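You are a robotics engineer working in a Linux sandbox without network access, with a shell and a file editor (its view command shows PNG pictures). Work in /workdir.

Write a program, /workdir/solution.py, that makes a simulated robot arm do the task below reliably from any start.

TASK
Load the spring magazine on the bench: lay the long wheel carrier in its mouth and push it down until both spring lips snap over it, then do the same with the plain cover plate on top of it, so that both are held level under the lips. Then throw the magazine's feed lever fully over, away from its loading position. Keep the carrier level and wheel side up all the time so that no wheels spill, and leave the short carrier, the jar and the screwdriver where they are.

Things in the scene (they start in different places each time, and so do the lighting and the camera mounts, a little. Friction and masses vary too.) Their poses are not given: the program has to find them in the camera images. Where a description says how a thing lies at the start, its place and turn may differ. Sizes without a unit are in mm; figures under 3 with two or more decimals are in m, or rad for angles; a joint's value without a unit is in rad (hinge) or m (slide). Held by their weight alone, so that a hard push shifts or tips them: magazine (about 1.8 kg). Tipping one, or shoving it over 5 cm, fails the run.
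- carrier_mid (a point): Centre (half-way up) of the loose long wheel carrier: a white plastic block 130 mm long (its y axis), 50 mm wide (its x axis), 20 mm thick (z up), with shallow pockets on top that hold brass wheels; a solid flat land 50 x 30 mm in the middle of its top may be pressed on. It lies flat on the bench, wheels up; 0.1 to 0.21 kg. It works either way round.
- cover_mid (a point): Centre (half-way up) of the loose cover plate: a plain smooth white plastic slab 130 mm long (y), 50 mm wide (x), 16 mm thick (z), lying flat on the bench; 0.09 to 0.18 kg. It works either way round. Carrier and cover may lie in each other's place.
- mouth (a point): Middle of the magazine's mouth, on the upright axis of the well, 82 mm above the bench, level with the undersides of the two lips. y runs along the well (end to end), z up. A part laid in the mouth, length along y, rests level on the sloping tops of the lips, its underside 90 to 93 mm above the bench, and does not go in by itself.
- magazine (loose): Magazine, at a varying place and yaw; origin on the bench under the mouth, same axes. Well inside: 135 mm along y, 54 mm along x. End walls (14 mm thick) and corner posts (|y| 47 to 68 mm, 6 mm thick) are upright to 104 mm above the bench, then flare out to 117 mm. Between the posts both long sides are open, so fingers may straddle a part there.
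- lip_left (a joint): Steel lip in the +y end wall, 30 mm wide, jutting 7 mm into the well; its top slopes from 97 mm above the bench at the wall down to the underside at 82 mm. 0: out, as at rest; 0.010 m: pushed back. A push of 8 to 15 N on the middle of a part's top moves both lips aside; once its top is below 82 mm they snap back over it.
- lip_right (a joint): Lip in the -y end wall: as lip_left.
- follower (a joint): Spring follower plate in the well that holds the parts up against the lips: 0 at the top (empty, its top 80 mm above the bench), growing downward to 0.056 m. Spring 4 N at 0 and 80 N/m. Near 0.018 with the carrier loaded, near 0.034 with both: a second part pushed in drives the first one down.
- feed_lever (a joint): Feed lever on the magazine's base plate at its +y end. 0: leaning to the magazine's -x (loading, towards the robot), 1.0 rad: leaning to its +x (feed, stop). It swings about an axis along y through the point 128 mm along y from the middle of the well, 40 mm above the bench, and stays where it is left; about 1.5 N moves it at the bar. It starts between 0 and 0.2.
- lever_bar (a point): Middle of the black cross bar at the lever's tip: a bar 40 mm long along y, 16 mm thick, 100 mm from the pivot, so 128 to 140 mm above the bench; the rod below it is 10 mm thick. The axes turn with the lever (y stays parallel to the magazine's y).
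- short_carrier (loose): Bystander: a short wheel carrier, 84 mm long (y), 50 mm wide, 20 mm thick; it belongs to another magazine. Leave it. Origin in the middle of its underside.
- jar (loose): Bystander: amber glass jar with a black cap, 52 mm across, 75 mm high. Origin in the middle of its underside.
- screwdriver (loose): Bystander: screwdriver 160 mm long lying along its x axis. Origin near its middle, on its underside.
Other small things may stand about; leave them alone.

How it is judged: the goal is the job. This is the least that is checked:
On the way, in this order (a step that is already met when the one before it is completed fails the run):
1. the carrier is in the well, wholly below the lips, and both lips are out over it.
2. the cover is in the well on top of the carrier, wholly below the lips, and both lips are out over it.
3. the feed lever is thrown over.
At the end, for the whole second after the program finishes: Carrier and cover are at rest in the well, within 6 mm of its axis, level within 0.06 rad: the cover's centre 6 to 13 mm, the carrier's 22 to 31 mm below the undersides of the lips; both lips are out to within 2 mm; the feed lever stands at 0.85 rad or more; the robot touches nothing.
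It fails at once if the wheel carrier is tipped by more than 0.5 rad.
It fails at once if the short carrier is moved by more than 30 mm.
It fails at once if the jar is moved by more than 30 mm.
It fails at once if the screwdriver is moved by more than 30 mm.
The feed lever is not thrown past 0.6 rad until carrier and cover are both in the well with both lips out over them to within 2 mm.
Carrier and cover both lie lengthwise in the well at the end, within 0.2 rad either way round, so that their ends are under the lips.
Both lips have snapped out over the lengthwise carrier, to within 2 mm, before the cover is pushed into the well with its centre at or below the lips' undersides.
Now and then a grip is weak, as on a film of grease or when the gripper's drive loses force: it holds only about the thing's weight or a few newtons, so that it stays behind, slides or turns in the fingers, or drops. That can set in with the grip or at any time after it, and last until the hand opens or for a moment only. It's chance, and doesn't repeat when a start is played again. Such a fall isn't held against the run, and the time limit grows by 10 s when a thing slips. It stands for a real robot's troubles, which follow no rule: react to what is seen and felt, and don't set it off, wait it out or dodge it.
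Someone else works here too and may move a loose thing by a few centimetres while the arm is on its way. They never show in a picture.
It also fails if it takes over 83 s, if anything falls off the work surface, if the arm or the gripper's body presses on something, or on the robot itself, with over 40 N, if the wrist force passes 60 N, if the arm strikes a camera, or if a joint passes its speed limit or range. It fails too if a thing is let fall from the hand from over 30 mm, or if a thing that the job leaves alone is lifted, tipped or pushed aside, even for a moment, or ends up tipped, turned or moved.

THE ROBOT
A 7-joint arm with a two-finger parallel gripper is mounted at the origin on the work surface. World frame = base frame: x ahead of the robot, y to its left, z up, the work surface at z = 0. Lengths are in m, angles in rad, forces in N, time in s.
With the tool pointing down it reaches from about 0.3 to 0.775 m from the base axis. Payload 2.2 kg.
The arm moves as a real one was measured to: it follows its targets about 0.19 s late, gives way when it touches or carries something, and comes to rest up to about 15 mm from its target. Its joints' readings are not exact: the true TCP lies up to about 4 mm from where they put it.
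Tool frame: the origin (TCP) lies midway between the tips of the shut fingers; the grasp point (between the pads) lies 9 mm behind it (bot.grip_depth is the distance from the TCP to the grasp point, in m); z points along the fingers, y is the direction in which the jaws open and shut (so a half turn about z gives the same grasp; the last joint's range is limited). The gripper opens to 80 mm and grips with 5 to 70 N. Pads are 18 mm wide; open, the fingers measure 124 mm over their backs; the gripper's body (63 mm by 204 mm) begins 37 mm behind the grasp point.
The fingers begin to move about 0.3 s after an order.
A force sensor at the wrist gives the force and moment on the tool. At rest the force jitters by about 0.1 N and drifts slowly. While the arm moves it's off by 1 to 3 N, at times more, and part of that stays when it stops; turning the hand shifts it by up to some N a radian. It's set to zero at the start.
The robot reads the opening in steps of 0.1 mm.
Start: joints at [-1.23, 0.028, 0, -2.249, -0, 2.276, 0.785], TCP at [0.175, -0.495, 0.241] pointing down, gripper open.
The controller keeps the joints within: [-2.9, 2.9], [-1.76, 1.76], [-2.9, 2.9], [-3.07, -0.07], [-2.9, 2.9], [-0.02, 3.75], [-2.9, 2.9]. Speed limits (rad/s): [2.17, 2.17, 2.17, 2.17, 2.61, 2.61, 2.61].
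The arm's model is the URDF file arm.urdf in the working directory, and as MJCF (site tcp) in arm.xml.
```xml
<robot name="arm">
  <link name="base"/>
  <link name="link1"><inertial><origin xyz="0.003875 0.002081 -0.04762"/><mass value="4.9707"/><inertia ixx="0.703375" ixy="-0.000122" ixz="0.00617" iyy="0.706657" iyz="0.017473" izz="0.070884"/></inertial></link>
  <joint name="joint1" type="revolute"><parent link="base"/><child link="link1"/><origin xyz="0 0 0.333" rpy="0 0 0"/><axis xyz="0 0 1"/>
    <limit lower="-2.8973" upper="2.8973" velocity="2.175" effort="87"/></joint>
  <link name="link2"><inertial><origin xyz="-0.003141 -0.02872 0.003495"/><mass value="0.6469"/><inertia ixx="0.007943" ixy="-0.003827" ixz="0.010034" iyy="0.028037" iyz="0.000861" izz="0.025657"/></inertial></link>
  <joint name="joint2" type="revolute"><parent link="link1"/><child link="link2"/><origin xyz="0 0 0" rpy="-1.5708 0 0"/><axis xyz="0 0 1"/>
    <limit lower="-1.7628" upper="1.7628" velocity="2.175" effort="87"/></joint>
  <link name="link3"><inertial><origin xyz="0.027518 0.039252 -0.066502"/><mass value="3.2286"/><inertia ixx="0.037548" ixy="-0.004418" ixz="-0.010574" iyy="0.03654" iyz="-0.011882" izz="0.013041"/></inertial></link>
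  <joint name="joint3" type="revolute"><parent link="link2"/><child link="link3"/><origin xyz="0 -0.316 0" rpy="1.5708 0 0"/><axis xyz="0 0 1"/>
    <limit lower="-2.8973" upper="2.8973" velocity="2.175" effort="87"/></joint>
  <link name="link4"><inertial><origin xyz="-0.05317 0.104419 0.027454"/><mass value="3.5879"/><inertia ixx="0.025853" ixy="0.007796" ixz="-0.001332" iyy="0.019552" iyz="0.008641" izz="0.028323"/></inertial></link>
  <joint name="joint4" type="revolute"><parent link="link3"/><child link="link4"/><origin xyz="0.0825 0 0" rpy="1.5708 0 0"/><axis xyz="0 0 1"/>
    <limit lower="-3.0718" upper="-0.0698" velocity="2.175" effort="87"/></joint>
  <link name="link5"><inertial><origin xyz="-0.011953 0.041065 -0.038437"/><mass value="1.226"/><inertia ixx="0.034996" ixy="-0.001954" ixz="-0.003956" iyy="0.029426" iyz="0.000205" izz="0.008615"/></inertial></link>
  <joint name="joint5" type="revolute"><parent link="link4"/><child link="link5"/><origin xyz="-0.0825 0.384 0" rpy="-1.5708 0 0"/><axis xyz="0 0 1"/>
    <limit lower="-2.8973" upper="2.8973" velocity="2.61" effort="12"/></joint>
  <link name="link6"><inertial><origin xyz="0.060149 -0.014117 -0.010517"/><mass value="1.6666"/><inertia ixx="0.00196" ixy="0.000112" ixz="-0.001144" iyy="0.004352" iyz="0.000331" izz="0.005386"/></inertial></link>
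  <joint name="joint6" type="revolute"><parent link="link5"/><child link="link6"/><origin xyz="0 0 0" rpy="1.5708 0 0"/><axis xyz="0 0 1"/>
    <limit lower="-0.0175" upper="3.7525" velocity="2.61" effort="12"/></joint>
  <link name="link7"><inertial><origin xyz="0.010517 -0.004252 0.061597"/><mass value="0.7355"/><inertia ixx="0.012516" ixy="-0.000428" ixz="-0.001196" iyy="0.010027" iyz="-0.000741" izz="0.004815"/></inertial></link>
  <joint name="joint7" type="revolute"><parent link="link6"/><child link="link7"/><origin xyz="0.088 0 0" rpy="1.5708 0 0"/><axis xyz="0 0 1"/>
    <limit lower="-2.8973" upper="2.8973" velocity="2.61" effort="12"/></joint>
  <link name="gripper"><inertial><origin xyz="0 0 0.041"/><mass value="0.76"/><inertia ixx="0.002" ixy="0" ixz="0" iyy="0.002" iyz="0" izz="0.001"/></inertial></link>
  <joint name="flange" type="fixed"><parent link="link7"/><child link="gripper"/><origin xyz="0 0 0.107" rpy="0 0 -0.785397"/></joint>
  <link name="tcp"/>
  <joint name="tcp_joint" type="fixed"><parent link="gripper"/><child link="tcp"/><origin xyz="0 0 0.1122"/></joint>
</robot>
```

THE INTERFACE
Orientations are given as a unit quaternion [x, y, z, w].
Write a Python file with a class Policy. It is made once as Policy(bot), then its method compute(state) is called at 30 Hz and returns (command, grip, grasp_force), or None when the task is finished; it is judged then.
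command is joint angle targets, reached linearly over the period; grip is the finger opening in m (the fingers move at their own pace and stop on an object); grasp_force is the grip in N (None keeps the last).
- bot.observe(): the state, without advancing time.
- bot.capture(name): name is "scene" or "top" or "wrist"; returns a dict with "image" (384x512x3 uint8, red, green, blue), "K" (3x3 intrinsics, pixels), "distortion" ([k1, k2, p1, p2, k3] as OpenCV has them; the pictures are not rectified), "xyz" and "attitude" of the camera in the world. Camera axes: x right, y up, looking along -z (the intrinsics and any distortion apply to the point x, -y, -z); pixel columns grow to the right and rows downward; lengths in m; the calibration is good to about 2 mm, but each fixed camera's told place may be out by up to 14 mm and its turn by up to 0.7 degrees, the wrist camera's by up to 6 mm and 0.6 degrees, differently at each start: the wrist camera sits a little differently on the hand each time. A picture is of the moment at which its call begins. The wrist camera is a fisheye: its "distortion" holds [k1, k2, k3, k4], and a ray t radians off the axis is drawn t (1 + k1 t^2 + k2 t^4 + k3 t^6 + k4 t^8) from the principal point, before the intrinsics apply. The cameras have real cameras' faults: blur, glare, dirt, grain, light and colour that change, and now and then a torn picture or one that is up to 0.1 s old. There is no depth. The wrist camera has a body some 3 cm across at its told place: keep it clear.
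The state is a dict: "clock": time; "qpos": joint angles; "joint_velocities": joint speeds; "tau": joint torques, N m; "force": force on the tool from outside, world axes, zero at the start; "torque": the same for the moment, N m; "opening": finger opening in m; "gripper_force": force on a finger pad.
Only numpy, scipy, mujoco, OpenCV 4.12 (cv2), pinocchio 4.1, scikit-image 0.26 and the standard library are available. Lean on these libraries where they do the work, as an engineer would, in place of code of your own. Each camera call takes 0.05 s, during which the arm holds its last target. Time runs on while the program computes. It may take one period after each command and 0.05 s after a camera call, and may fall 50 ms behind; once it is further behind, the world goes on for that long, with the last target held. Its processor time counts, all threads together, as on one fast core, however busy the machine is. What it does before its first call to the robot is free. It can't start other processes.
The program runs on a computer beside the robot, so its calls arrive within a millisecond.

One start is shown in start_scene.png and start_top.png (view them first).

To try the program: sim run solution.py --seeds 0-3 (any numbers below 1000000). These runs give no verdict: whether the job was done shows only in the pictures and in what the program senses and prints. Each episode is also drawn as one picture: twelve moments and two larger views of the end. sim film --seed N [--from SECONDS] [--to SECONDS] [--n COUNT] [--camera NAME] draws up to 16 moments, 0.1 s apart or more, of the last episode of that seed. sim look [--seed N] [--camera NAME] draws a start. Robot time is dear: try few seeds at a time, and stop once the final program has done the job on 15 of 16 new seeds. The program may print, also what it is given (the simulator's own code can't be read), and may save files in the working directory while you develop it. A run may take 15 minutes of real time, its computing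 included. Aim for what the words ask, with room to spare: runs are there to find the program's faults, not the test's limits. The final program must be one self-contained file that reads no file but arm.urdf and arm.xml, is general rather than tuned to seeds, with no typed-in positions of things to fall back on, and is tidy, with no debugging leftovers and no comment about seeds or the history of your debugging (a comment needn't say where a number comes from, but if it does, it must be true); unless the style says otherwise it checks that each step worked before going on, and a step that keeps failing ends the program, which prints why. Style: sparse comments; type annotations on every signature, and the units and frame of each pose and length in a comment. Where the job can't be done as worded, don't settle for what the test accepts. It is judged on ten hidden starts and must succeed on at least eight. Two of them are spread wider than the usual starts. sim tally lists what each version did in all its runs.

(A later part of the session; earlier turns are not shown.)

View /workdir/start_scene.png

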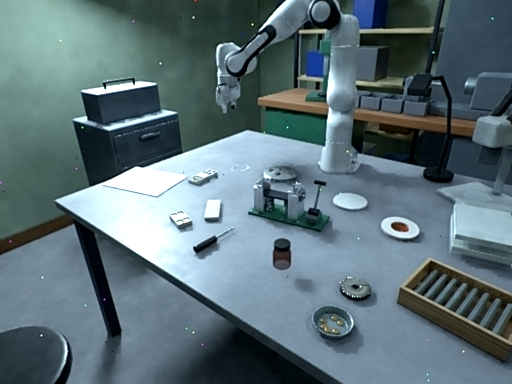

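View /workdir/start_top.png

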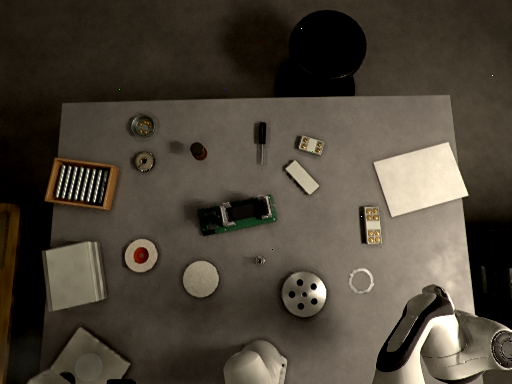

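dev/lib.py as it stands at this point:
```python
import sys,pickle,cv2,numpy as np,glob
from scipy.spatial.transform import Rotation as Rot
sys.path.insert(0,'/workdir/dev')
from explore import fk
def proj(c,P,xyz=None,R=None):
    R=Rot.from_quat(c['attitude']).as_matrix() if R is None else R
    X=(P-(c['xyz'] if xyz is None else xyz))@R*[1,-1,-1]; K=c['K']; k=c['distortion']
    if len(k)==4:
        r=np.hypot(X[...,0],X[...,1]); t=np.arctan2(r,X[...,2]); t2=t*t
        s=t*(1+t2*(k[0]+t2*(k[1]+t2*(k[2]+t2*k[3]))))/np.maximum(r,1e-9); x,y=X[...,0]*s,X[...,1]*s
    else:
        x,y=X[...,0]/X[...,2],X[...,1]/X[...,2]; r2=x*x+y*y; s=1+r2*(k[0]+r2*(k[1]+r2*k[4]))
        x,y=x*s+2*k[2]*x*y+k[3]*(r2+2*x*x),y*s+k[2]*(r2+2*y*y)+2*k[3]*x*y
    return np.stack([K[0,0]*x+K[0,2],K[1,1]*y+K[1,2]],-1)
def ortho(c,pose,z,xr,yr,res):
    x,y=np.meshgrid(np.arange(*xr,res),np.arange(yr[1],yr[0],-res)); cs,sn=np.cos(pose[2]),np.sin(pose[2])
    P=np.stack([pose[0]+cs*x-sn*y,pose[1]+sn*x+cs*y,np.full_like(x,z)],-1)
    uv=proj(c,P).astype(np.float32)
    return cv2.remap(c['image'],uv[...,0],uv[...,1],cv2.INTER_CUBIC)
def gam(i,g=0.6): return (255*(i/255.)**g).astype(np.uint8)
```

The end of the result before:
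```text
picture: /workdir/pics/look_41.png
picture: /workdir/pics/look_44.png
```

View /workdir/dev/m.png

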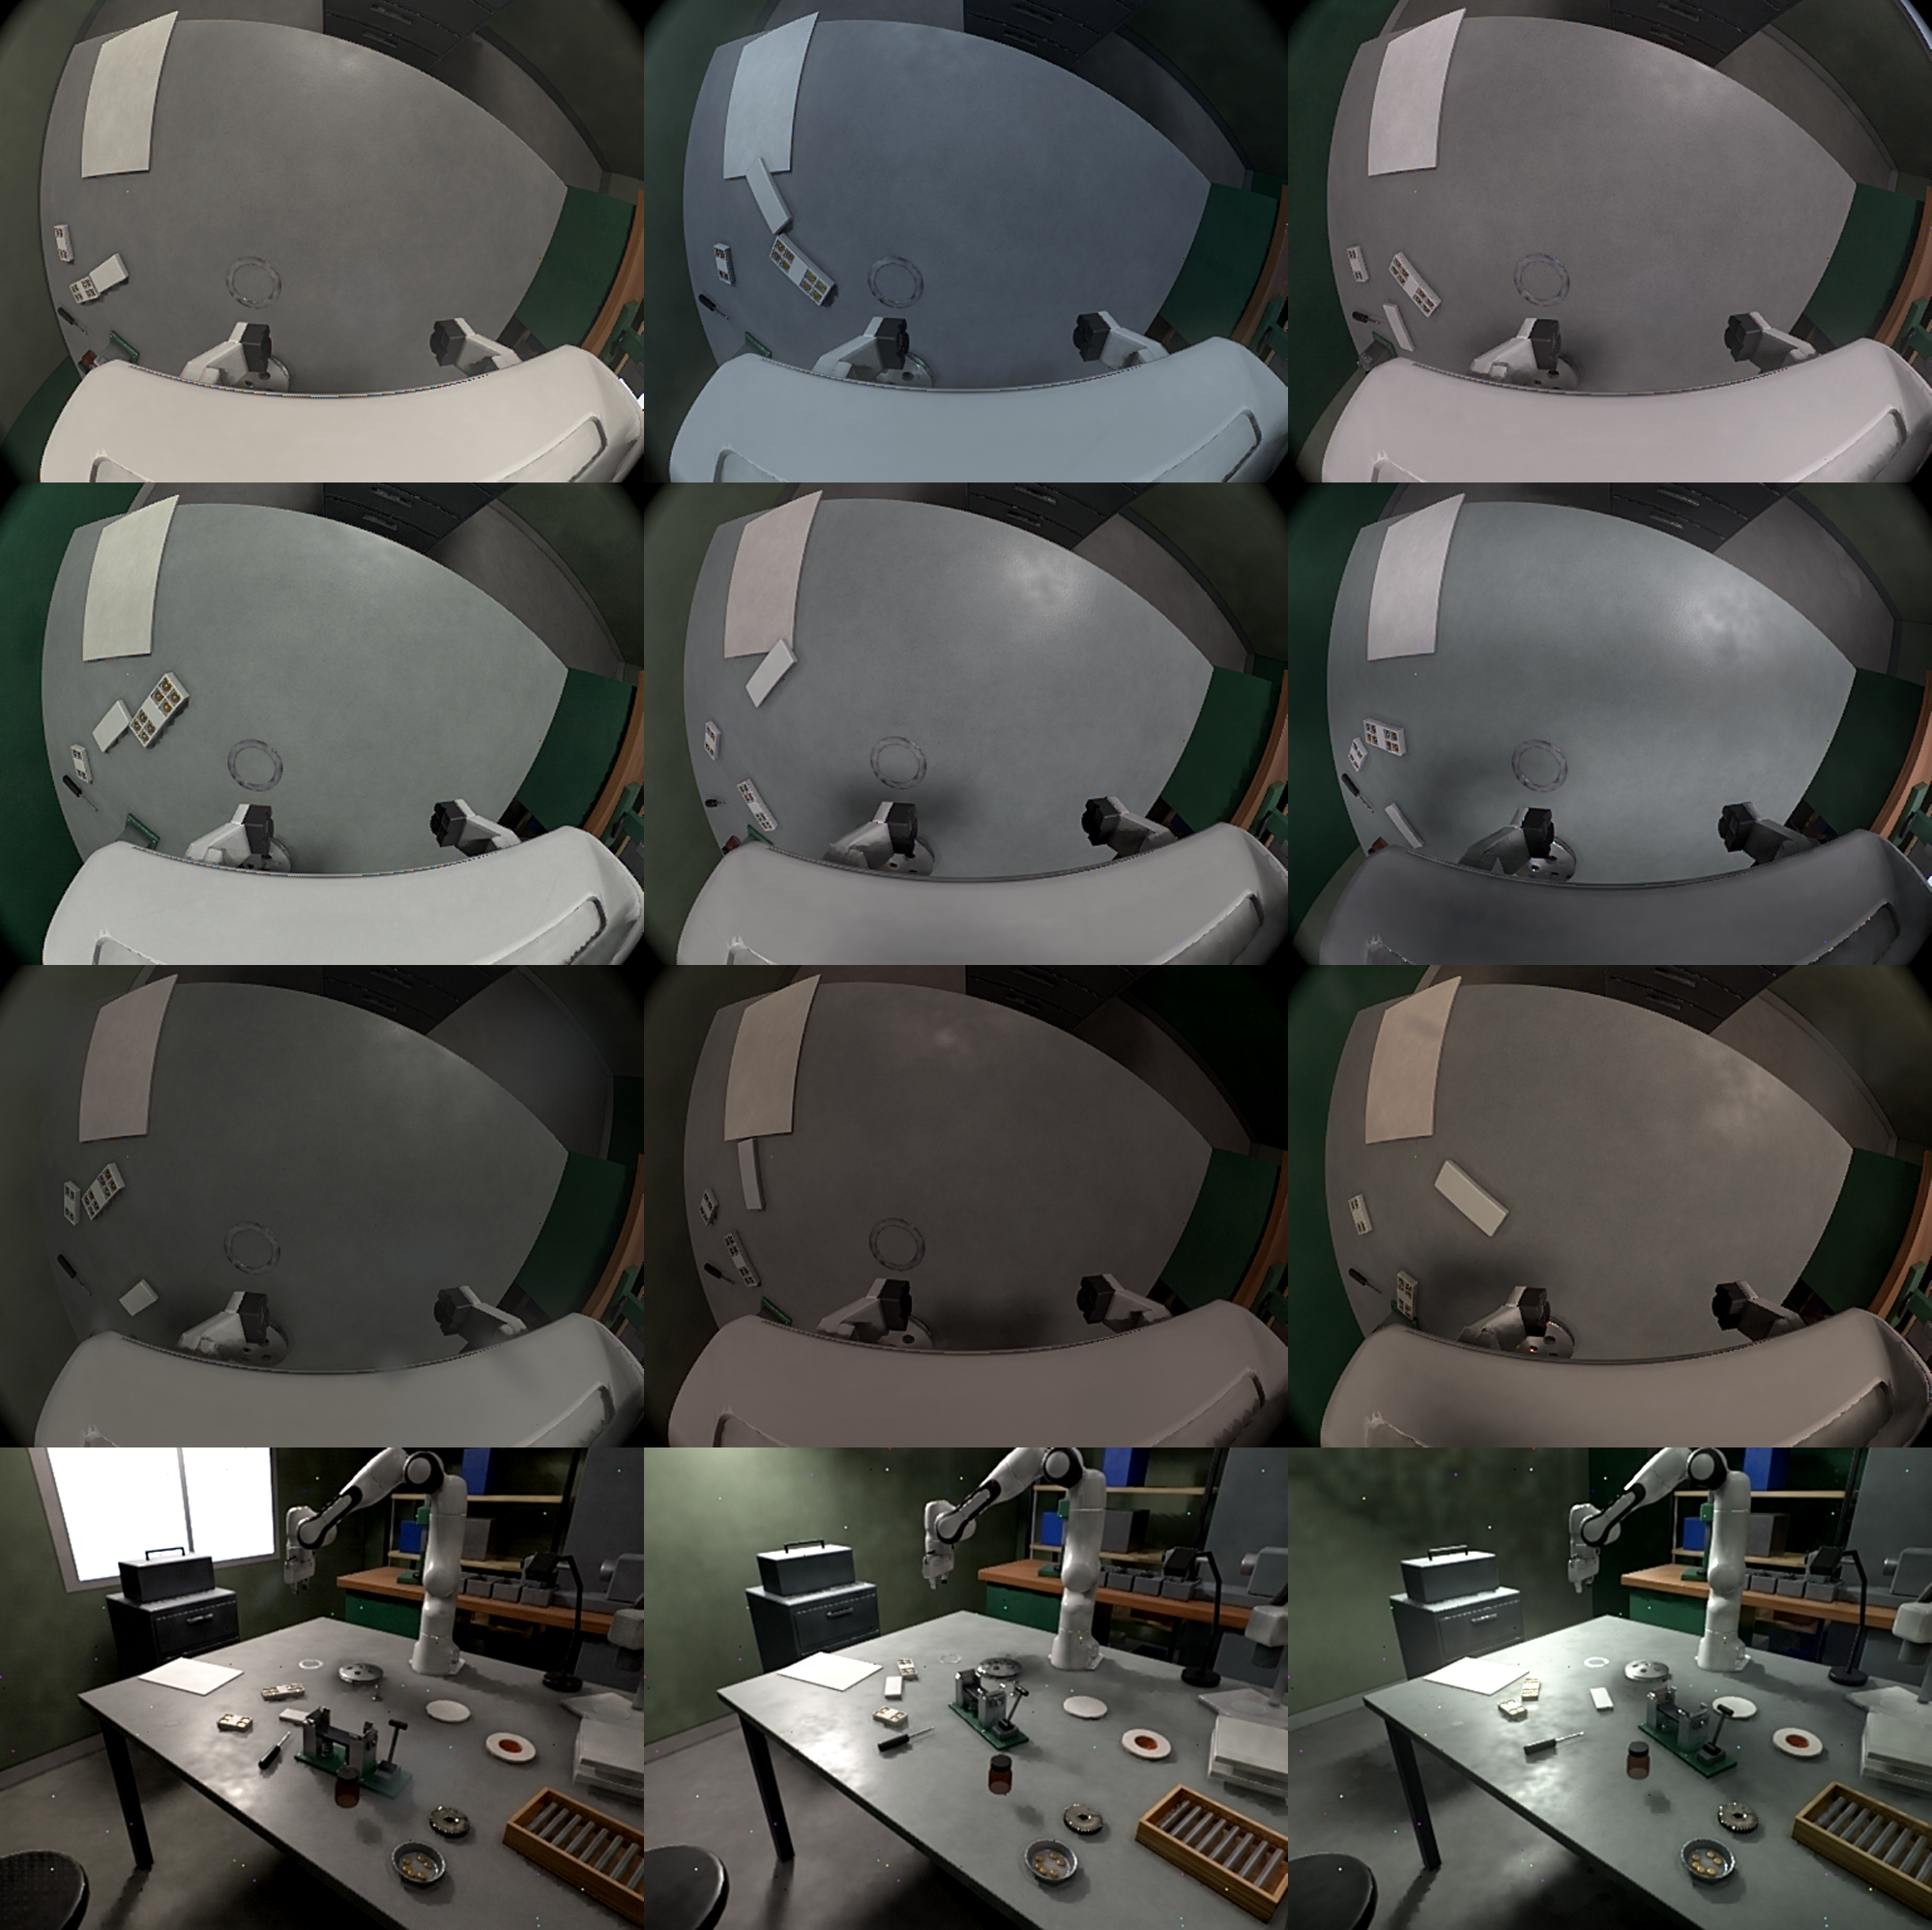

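```bash
cd /workdir; cp data/ex_*.pkl data/first.pkl; cat > dev/bundle.py <<'E'
from lib import *
from scipy.optimize import least_squares
from scipy.ndimage import map_coordinates
np.set_printoptions(precision=2,suppress=True,linewidth=200)
log,pics=pickle.load(open('data/first.pkl','rb'))
views=[pics[i] for i in (10,13,16,19,22,25,28,31)]
for c in views:
    L=np.log(cv2.GaussianBlur(c['image'].astype(np.float32),(0,0),0.7)+8); c['ch']=[L.mean(2),L[...,1]-(L[...,0]+L[...,2])/2]; c['tcp']=fk(c['q'])
def cam(c,x):
    p,R=c['tcp']; return c['xyz']+R@x[:3]*1e-3, R@Rot.from_rotvec(x[3:6]*1e-3).as_matrix()@R.T@Rot.from_quat(c['attitude']).as_matrix()
def world(P,x):
    return P*1e-3@Rot.from_euler('z',x[9]).as_matrix().T+x[6:9]*1e-3
# params: 10 bx,11 y0,12 y1,13 bz,14 fx
def edges(x):
    bx,y0,y1,bz,fx=x[10:15]; E=[]
    for s in (-1,1):
        E.append(([s*bx,-90,bz],[s*bx,160,bz],[-s,0,0],1,60))
        E.append(([s*fx,-40,80],[s*fx,40,80],[s,0,0],1,25))
    E.append(([-40,y0,bz],[40,y0,bz],[0,1,0],1,20));E.append(([-40,y1,bz],[40,y1,bz],[0,-1,0],1,20))
    P=np.vstack([np.linspace(a,b,n) for a,b,_,_,n in E]);N=np.vstack([np.tile(nn,(n,1)) for _,_,nn,_,n in E]);T=np.vstack([np.tile(np.subtract(b,a)/np.linalg.norm(np.subtract(b,a)),(n,1)) for a,b,_,_,n in E])
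    return P,N,T
BOX=np.array([[[-42,45,10],[42,84,117]],[[-42,-84,10],[42,-45,117]],[[-25,-66,70],[25,66,79]]],float)
def vis(P,C):
    d=C-P; ok=np.ones(len(P),bool)
    for lo,hi in BOX:
        a=(lo-P)/d;b=(hi-P)/d; ok&=~(np.maximum(np.minimum(a,b).max(1),0)<np.maximum(a,b).min(1))
    return ok
x=np.r_[np.zeros(6),590,200,0,0.23,47.5,-98,168,10,25.]
for it,rng in enumerate((10,8,5,3,3,2,2)):
    obs=[]
    for c in views:
        P,N,T=edges(x); o,R=cam(c,x); C=Rot.from_euler('z',-x[9]).apply(o*1e3-x[6:9])
        uv=proj(c,world(P,x),o,R); t=proj(c,world(P+T,x),o,R)-uv; n=np.c_[-t[:,1],t[:,0]]; n/=np.linalg.norm(n,axis=1)[:,None]; n*=np.sign(((proj(c,world(P+N,x),o,R)-uv)*n).sum(1))[:,None]
        s=np.arange(-rng,rng+.01,.1); S=uv[:,None]+s[:,None]*n[:,None]
        g=map_coordinates(c['ch'][1],[(S+n[:,None]*.7)[...,1],(S+n[:,None]*.7)[...,0]],order=3)-map_coordinates(c['ch'][1],[(S-n[:,None]*.7)[...,1],(S-n[:,None]*.7)[...,0]],order=3)
        k=g.argmax(1); ok=vis(P,C)&(g.max(1)>.04)&(uv[:,1]>3)&(uv[:,1]<250)&((((C-P)*N).sum(1)>0)|(P[:,2]>50))
        obs.append((ok,uv+s[k][:,None]*n,n))
    def res(x):
        P,_,_=edges(x)
        return np.concatenate([((proj(c,world(P[ok],x),*cam(c,x))-m[ok])*n[ok]).sum(1) for c,(ok,m,n) in zip(views,obs)]+[x[:3]/10,x[3:6]/10,[x[8]/3]])
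    r=least_squares(res,x,loss='soft_l1',f_scale=.3,x_scale=np.r_[np.ones(9),.01,np.ones(5)]); x=r.x; print(x,np.median(abs(r.fun)),len(r.fun))
print(x[9])
rows=[]
for z in (x[13],80,117):
  ims=[]
  for c in views:
    o,R=cam(c,x); c2=dict(c,xyz=o,attitude=Rot.from_matrix(R).as_quat())
    im=gam(ortho(c2,(x[6]*1e-3,x[7]*1e-3,x[9]),(z+x[8])*1e-3,(-.06,.06),(-.11,.18),0.0005))
    for u in range(20,240,20): im[::3,u]=[255,0,0]
    for v in range(0,580,20): im[v,::6]=[255,0,0]
    ims.append(im)
  rows.append(np.hstack(ims))
cv2.imwrite('dev/m.png',np.vstack(rows)[...,::-1])
pickle.dump((x,[dict(c,xyz=cam(c,x)[0],attitude=Rot.from_matrix(cam(c,x)[1]).as_quat()) for c in views]),open('data/bundle.pkl','wb'))
E
python3 dev/bundle.py
```

View /workdir/dev/m.png

```text
[ -21.85  -10.3    -0.1   -46.79   54.21   -5.03  624.57  101.59   -2.68    0.23   46.9  -679.98  273.46   32.43   25.78] 0.467508500032917 580
[ -23.46    4.09   -2.48   -5.74   74.98    7.02  647.66  -12.72   -0.11    0.22   45.15 3422.7   386.12   49.93   23.19] 0.44228696852372806 281
[ -26.45    5.33   -0.71   -2.01   88.3    55.51  662.71 -140.31    0.      0.18   47.31 3560.69  513.16   47.9    23.19] 0.5386743016884193 122
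[  -9.37    5.68    0.04   -2.22   34.17   -1.49  716.55 -122.78    0.      0.23   47.31 3560.69  522.67   21.77   23.19] 0.1731114355281107 74
[   2.45    2.95    0.44   -0.41   -0.02    0.89  785.28 -129.1    -0.      0.22  -11.94 3560.69  551.52   10.29   23.19] 0.14876714590256812 79
[   6.07    2.14    0.5     0.02   -0.17    0.62  866.55 -314.32   -0.      0.46  -34.49 3560.69  551.52  139.76   23.19] 0.159664641847435 17
[   0.72    6.33    0.     -0.51    0.46    0.17  777.7   -64.48    0.      0.37  -78.24 3560.69  293.72  157.57   23.19] 0.24965868600879215 22
0.37185596220391964
```

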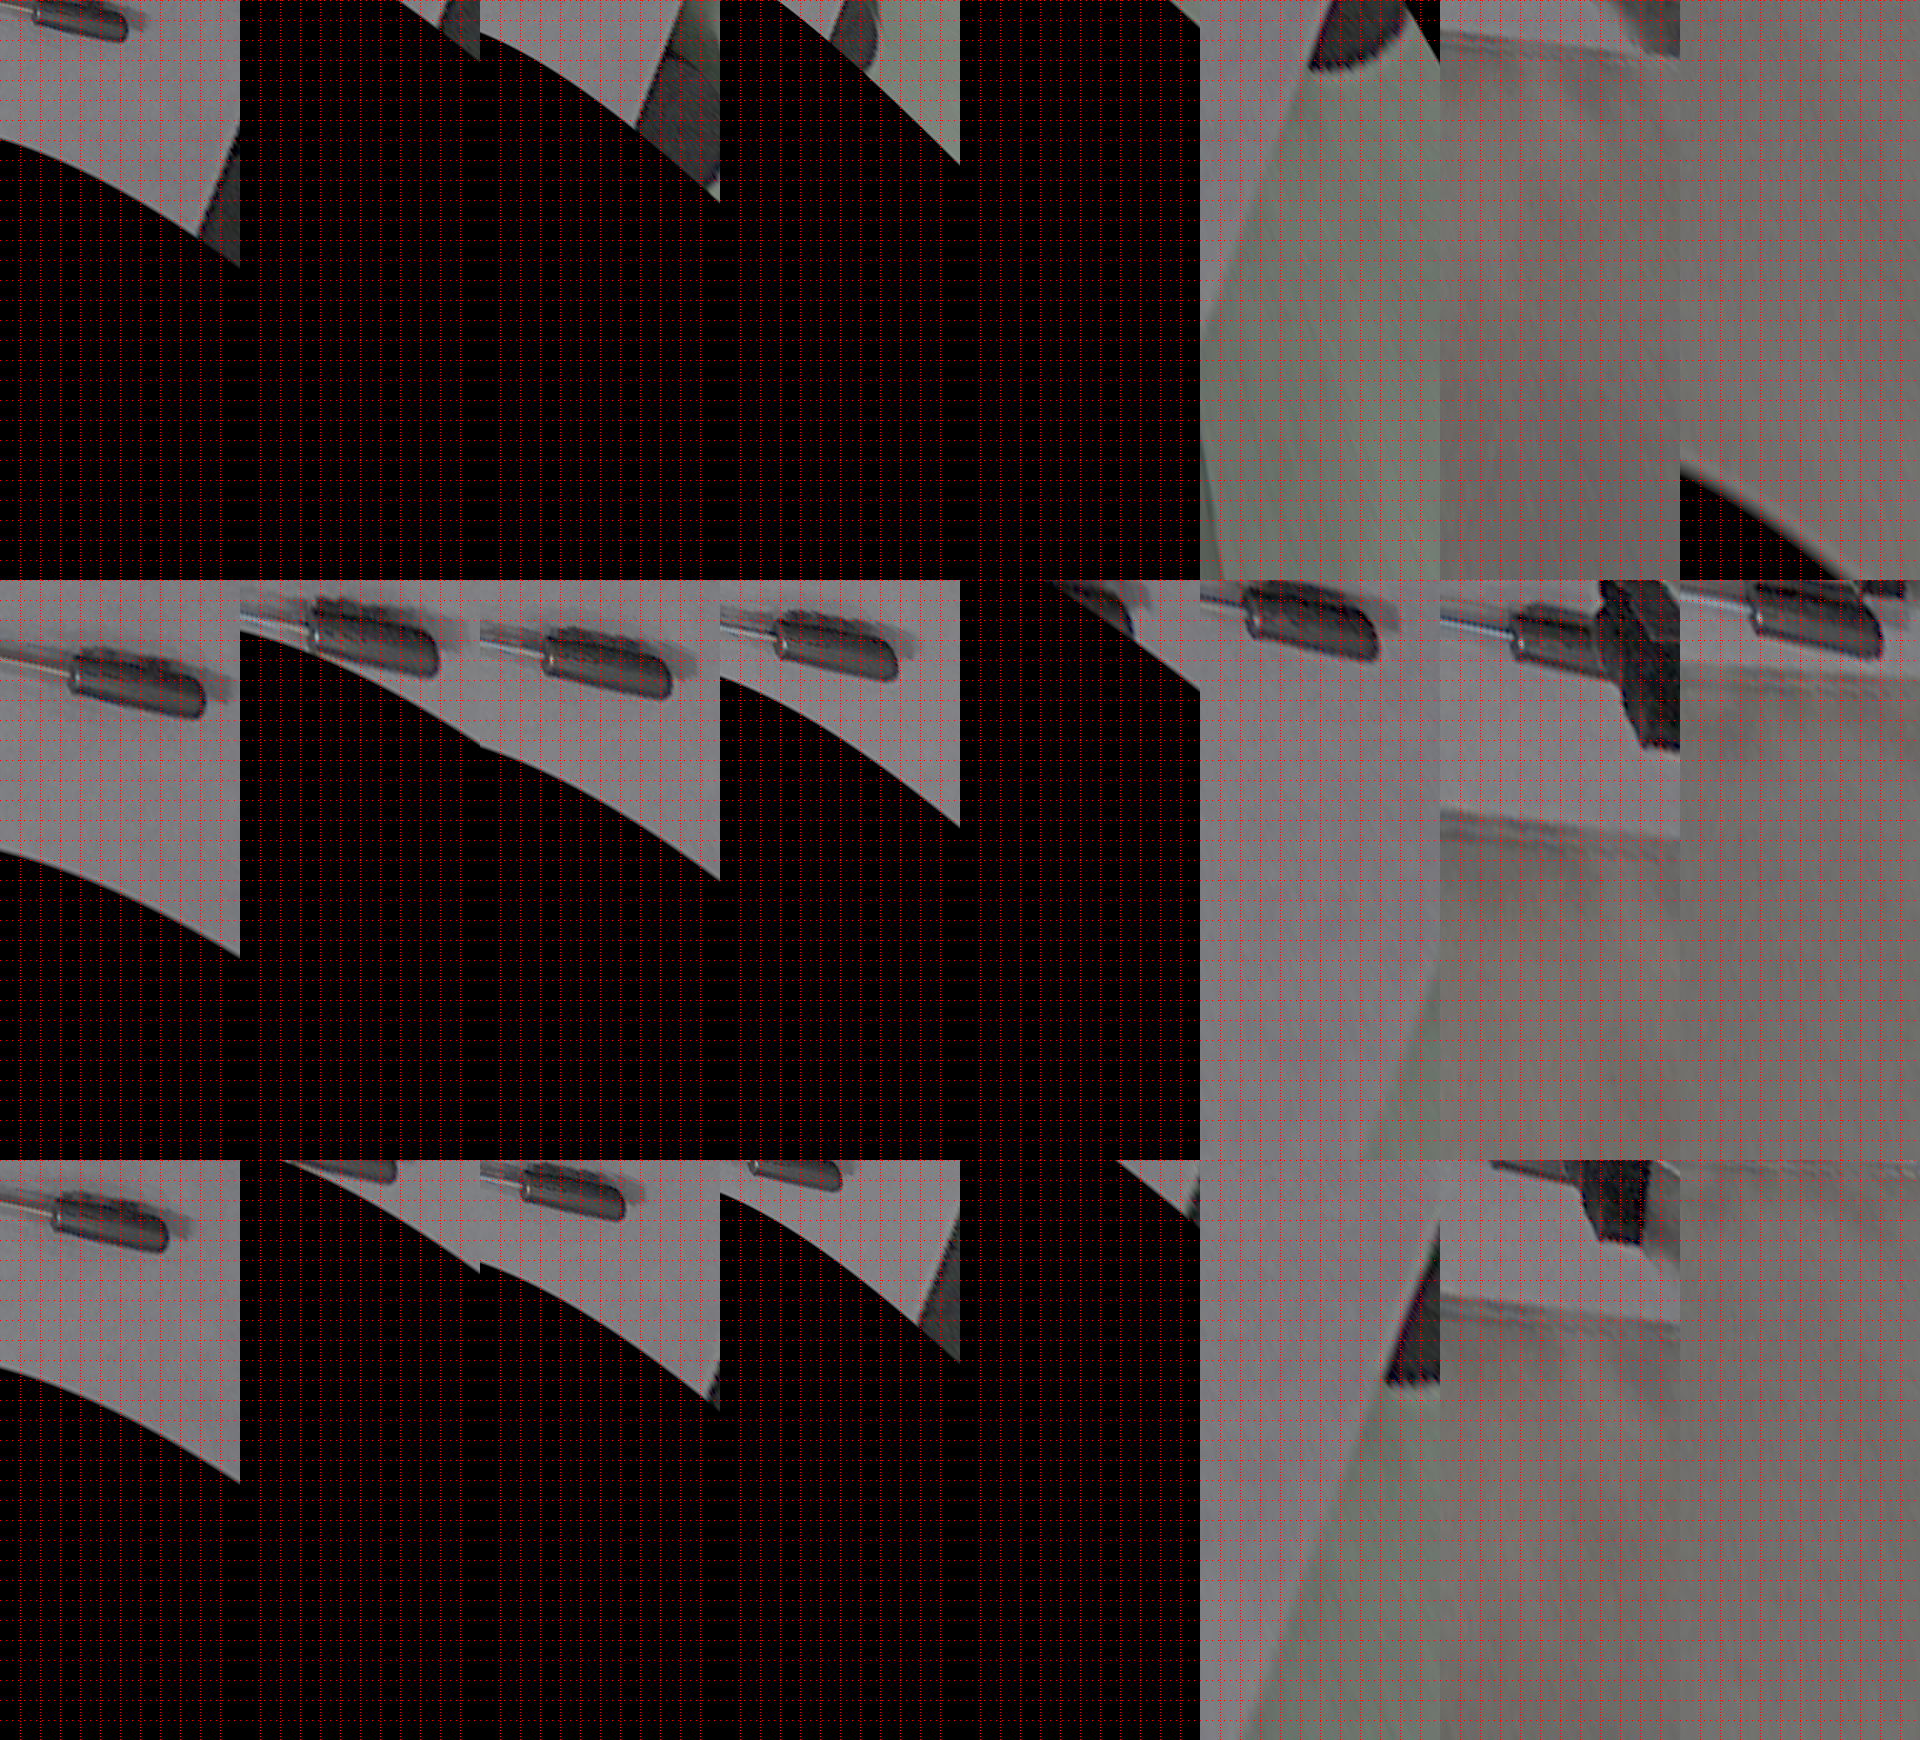

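```bash
cd /workdir; sed -i 's/590,200,0,0.23,47.5,-98,168/602.7,216.6,0,0.23,47.5,-98,170/; s/\[x\[8\]\/3\]/[x[8]\/3,x[11]+98,(x[13]-10)\/5]/' dev/bundle.py; python3 dev/bundle.py
```

View /workdir/dev/m.png

```text
[  2.51   2.87  -2.63  -5.32   3.66   6.55 597.13 223.19   0.28   0.21  47.88 -97.98 162.27  15.35  24.7 ] 0.21766275983038302 809
[  1.09   2.97  -4.24  -4.95   8.13   8.79 597.77 221.46  -0.35   0.21  48.2  -98.   164.62  16.08  24.93] 0.21398044845804948 880
[  1.06   2.94  -4.16  -5.05   8.11   8.37 597.72 221.53  -0.25   0.21  48.14 -98.   164.54  16.18  24.91] 0.20304292192973028 888
[  0.61   3.    -4.77  -4.89   9.56   9.05 597.6  222.2    0.21   0.21  48.19 -97.99 163.98  16.01  24.92] 0.20069267759287018 867
[  0.65   2.98  -4.87  -4.97   9.6    9.18 597.55 222.42   0.26   0.21  48.19 -98.   163.76  16.03  24.92] 0.20079323605877028 860
[  0.72   2.99  -4.79  -4.95   9.28   9.19 597.54 222.46   0.28   0.21  48.18 -98.   163.68  16.    24.91] 0.201044787493596 856
[  0.69   2.99  -4.82  -4.95   9.37   9.29 597.54 222.45   0.29   0.21  48.19 -98.   163.72  15.97  24.91] 0.20034249884740812 856
0.21167305238799022
```

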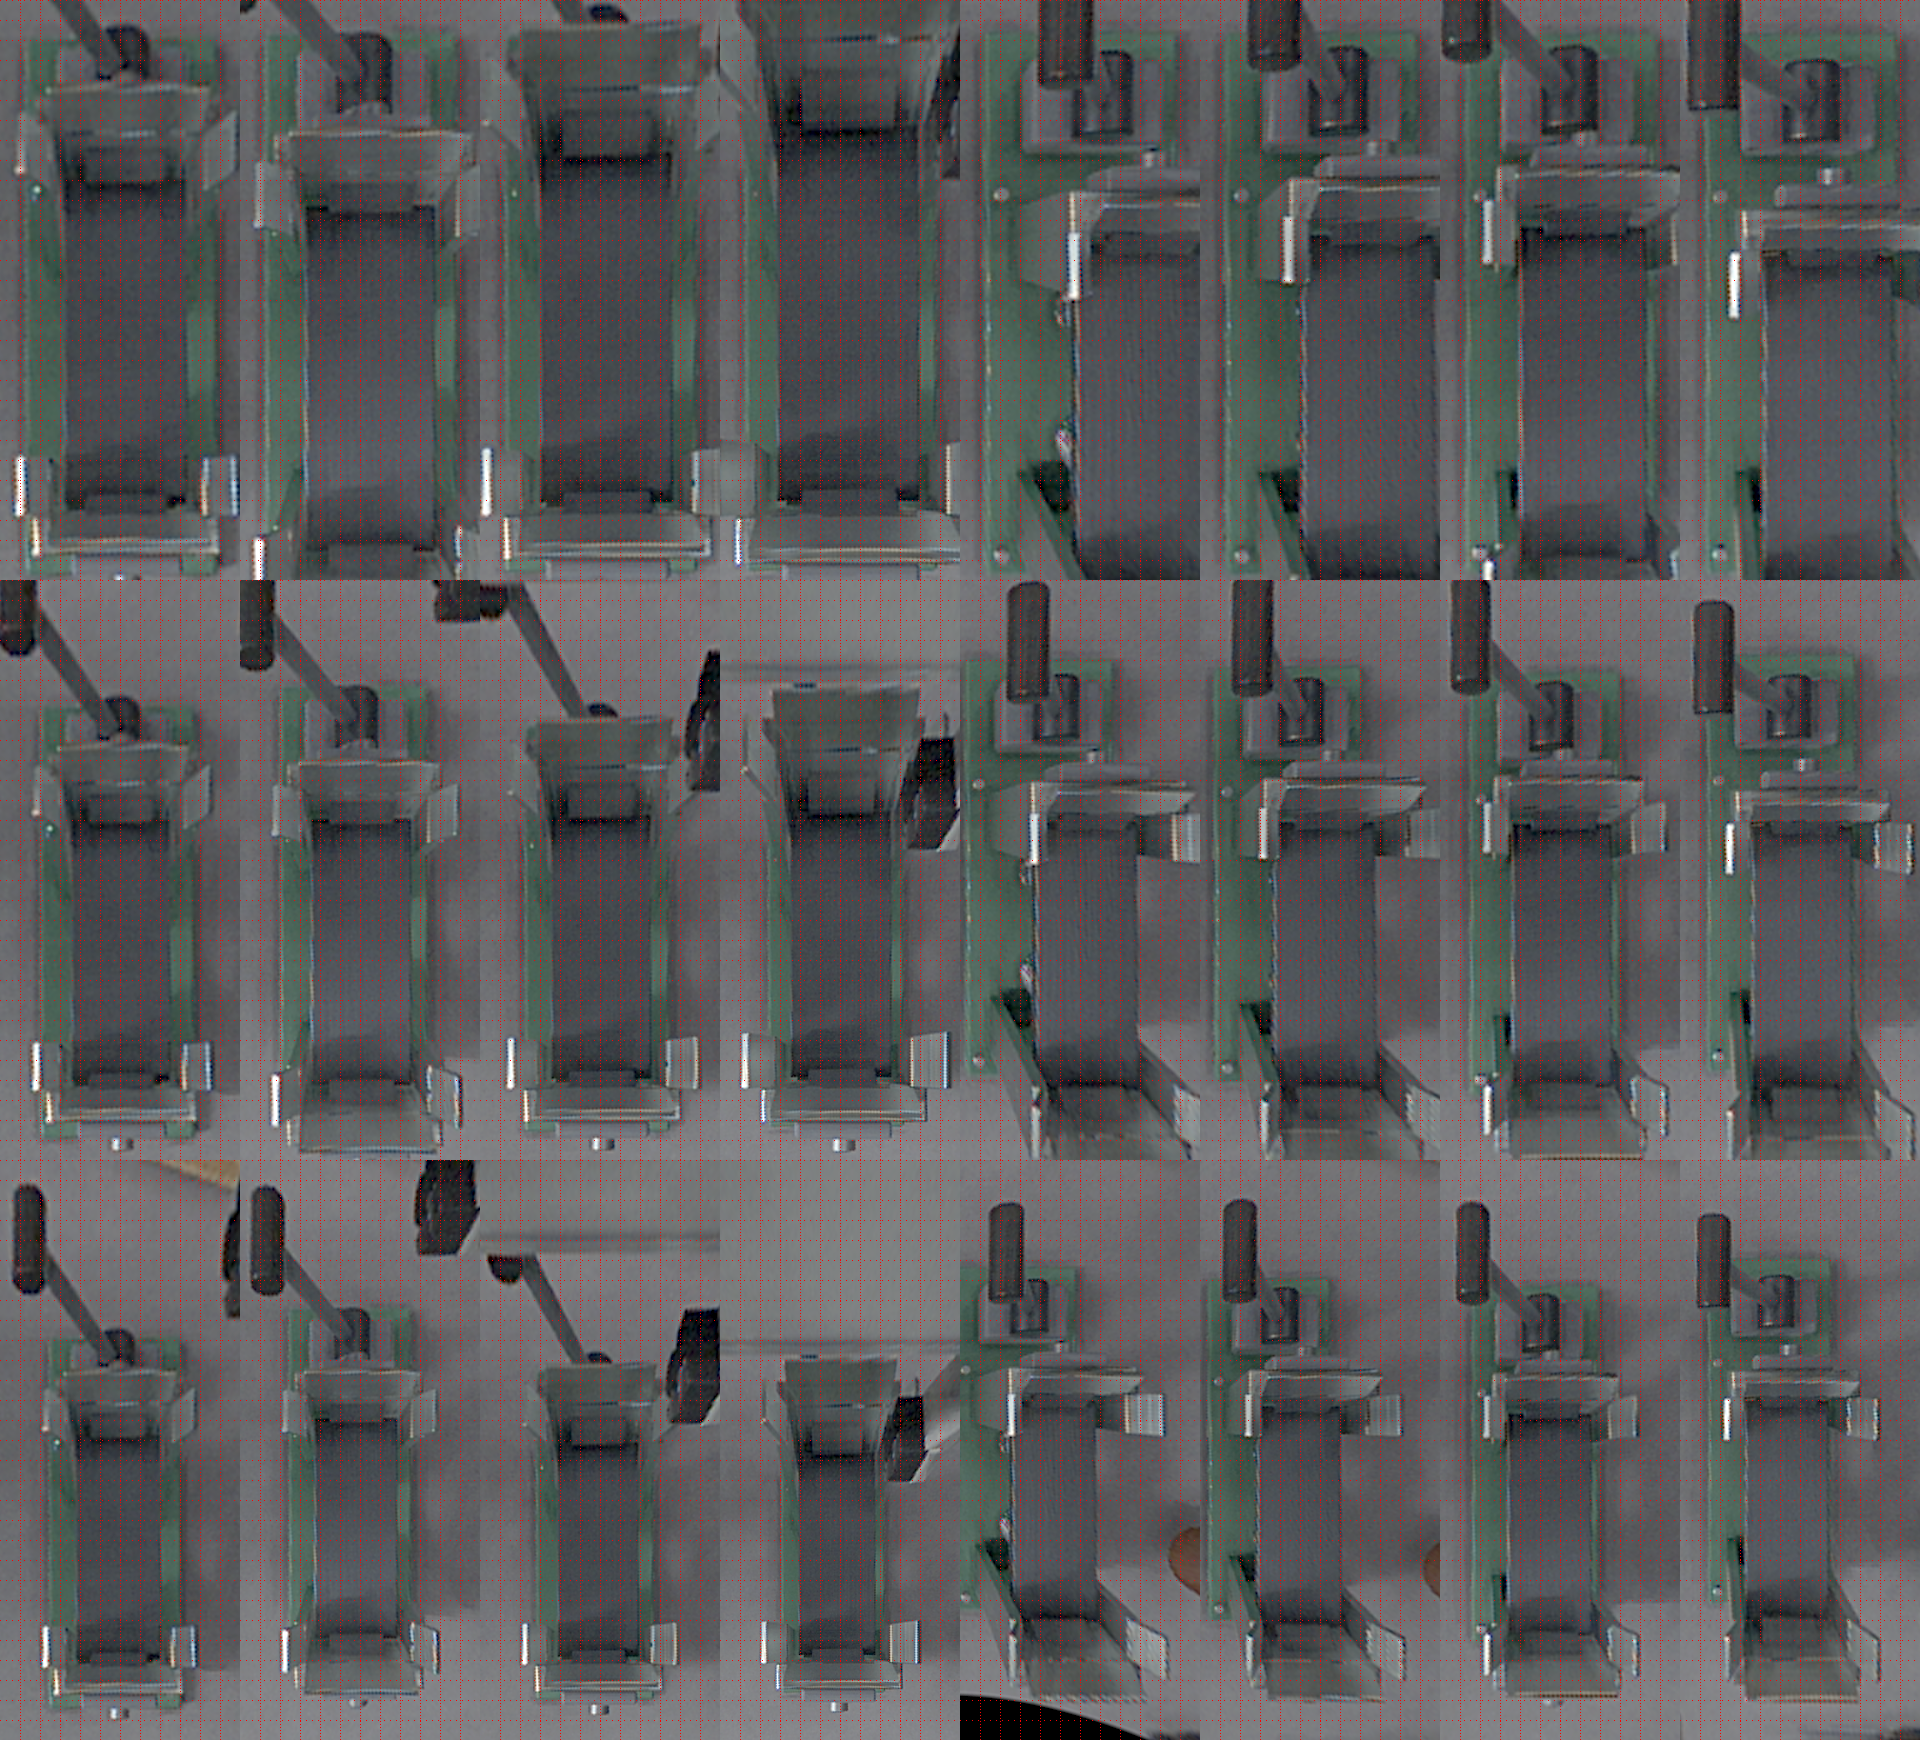

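```bash
cd /workdir; cat > dev/a4.py <<'E'
from lib import *
x,views=pickle.load(open('data/bundle.pkl','rb'))
ims=[]
for i in (0,1,3,7):
    c=views[i]
    im=gam(ortho(c,(x[6]*1e-3,x[7]*1e-3,x[9]),(116+x[8])*1e-3,(-.06,.06),(-.11,.17),0.00025),.7)
    for u in range(0,480,40): im[::4,u]=[255,0,0]
    for v in range(0,1120,40): im[v,::8]=[255,0,0]; cv2.putText(im,str(170-v//4),(0,v),0,.4,(255,255,0))
    ims.append(im)
cv2.imwrite('dev/m.png',np.hstack(ims)[...,::-1])
E
python3 dev/a4.py
```

View /workdir/dev/m.png

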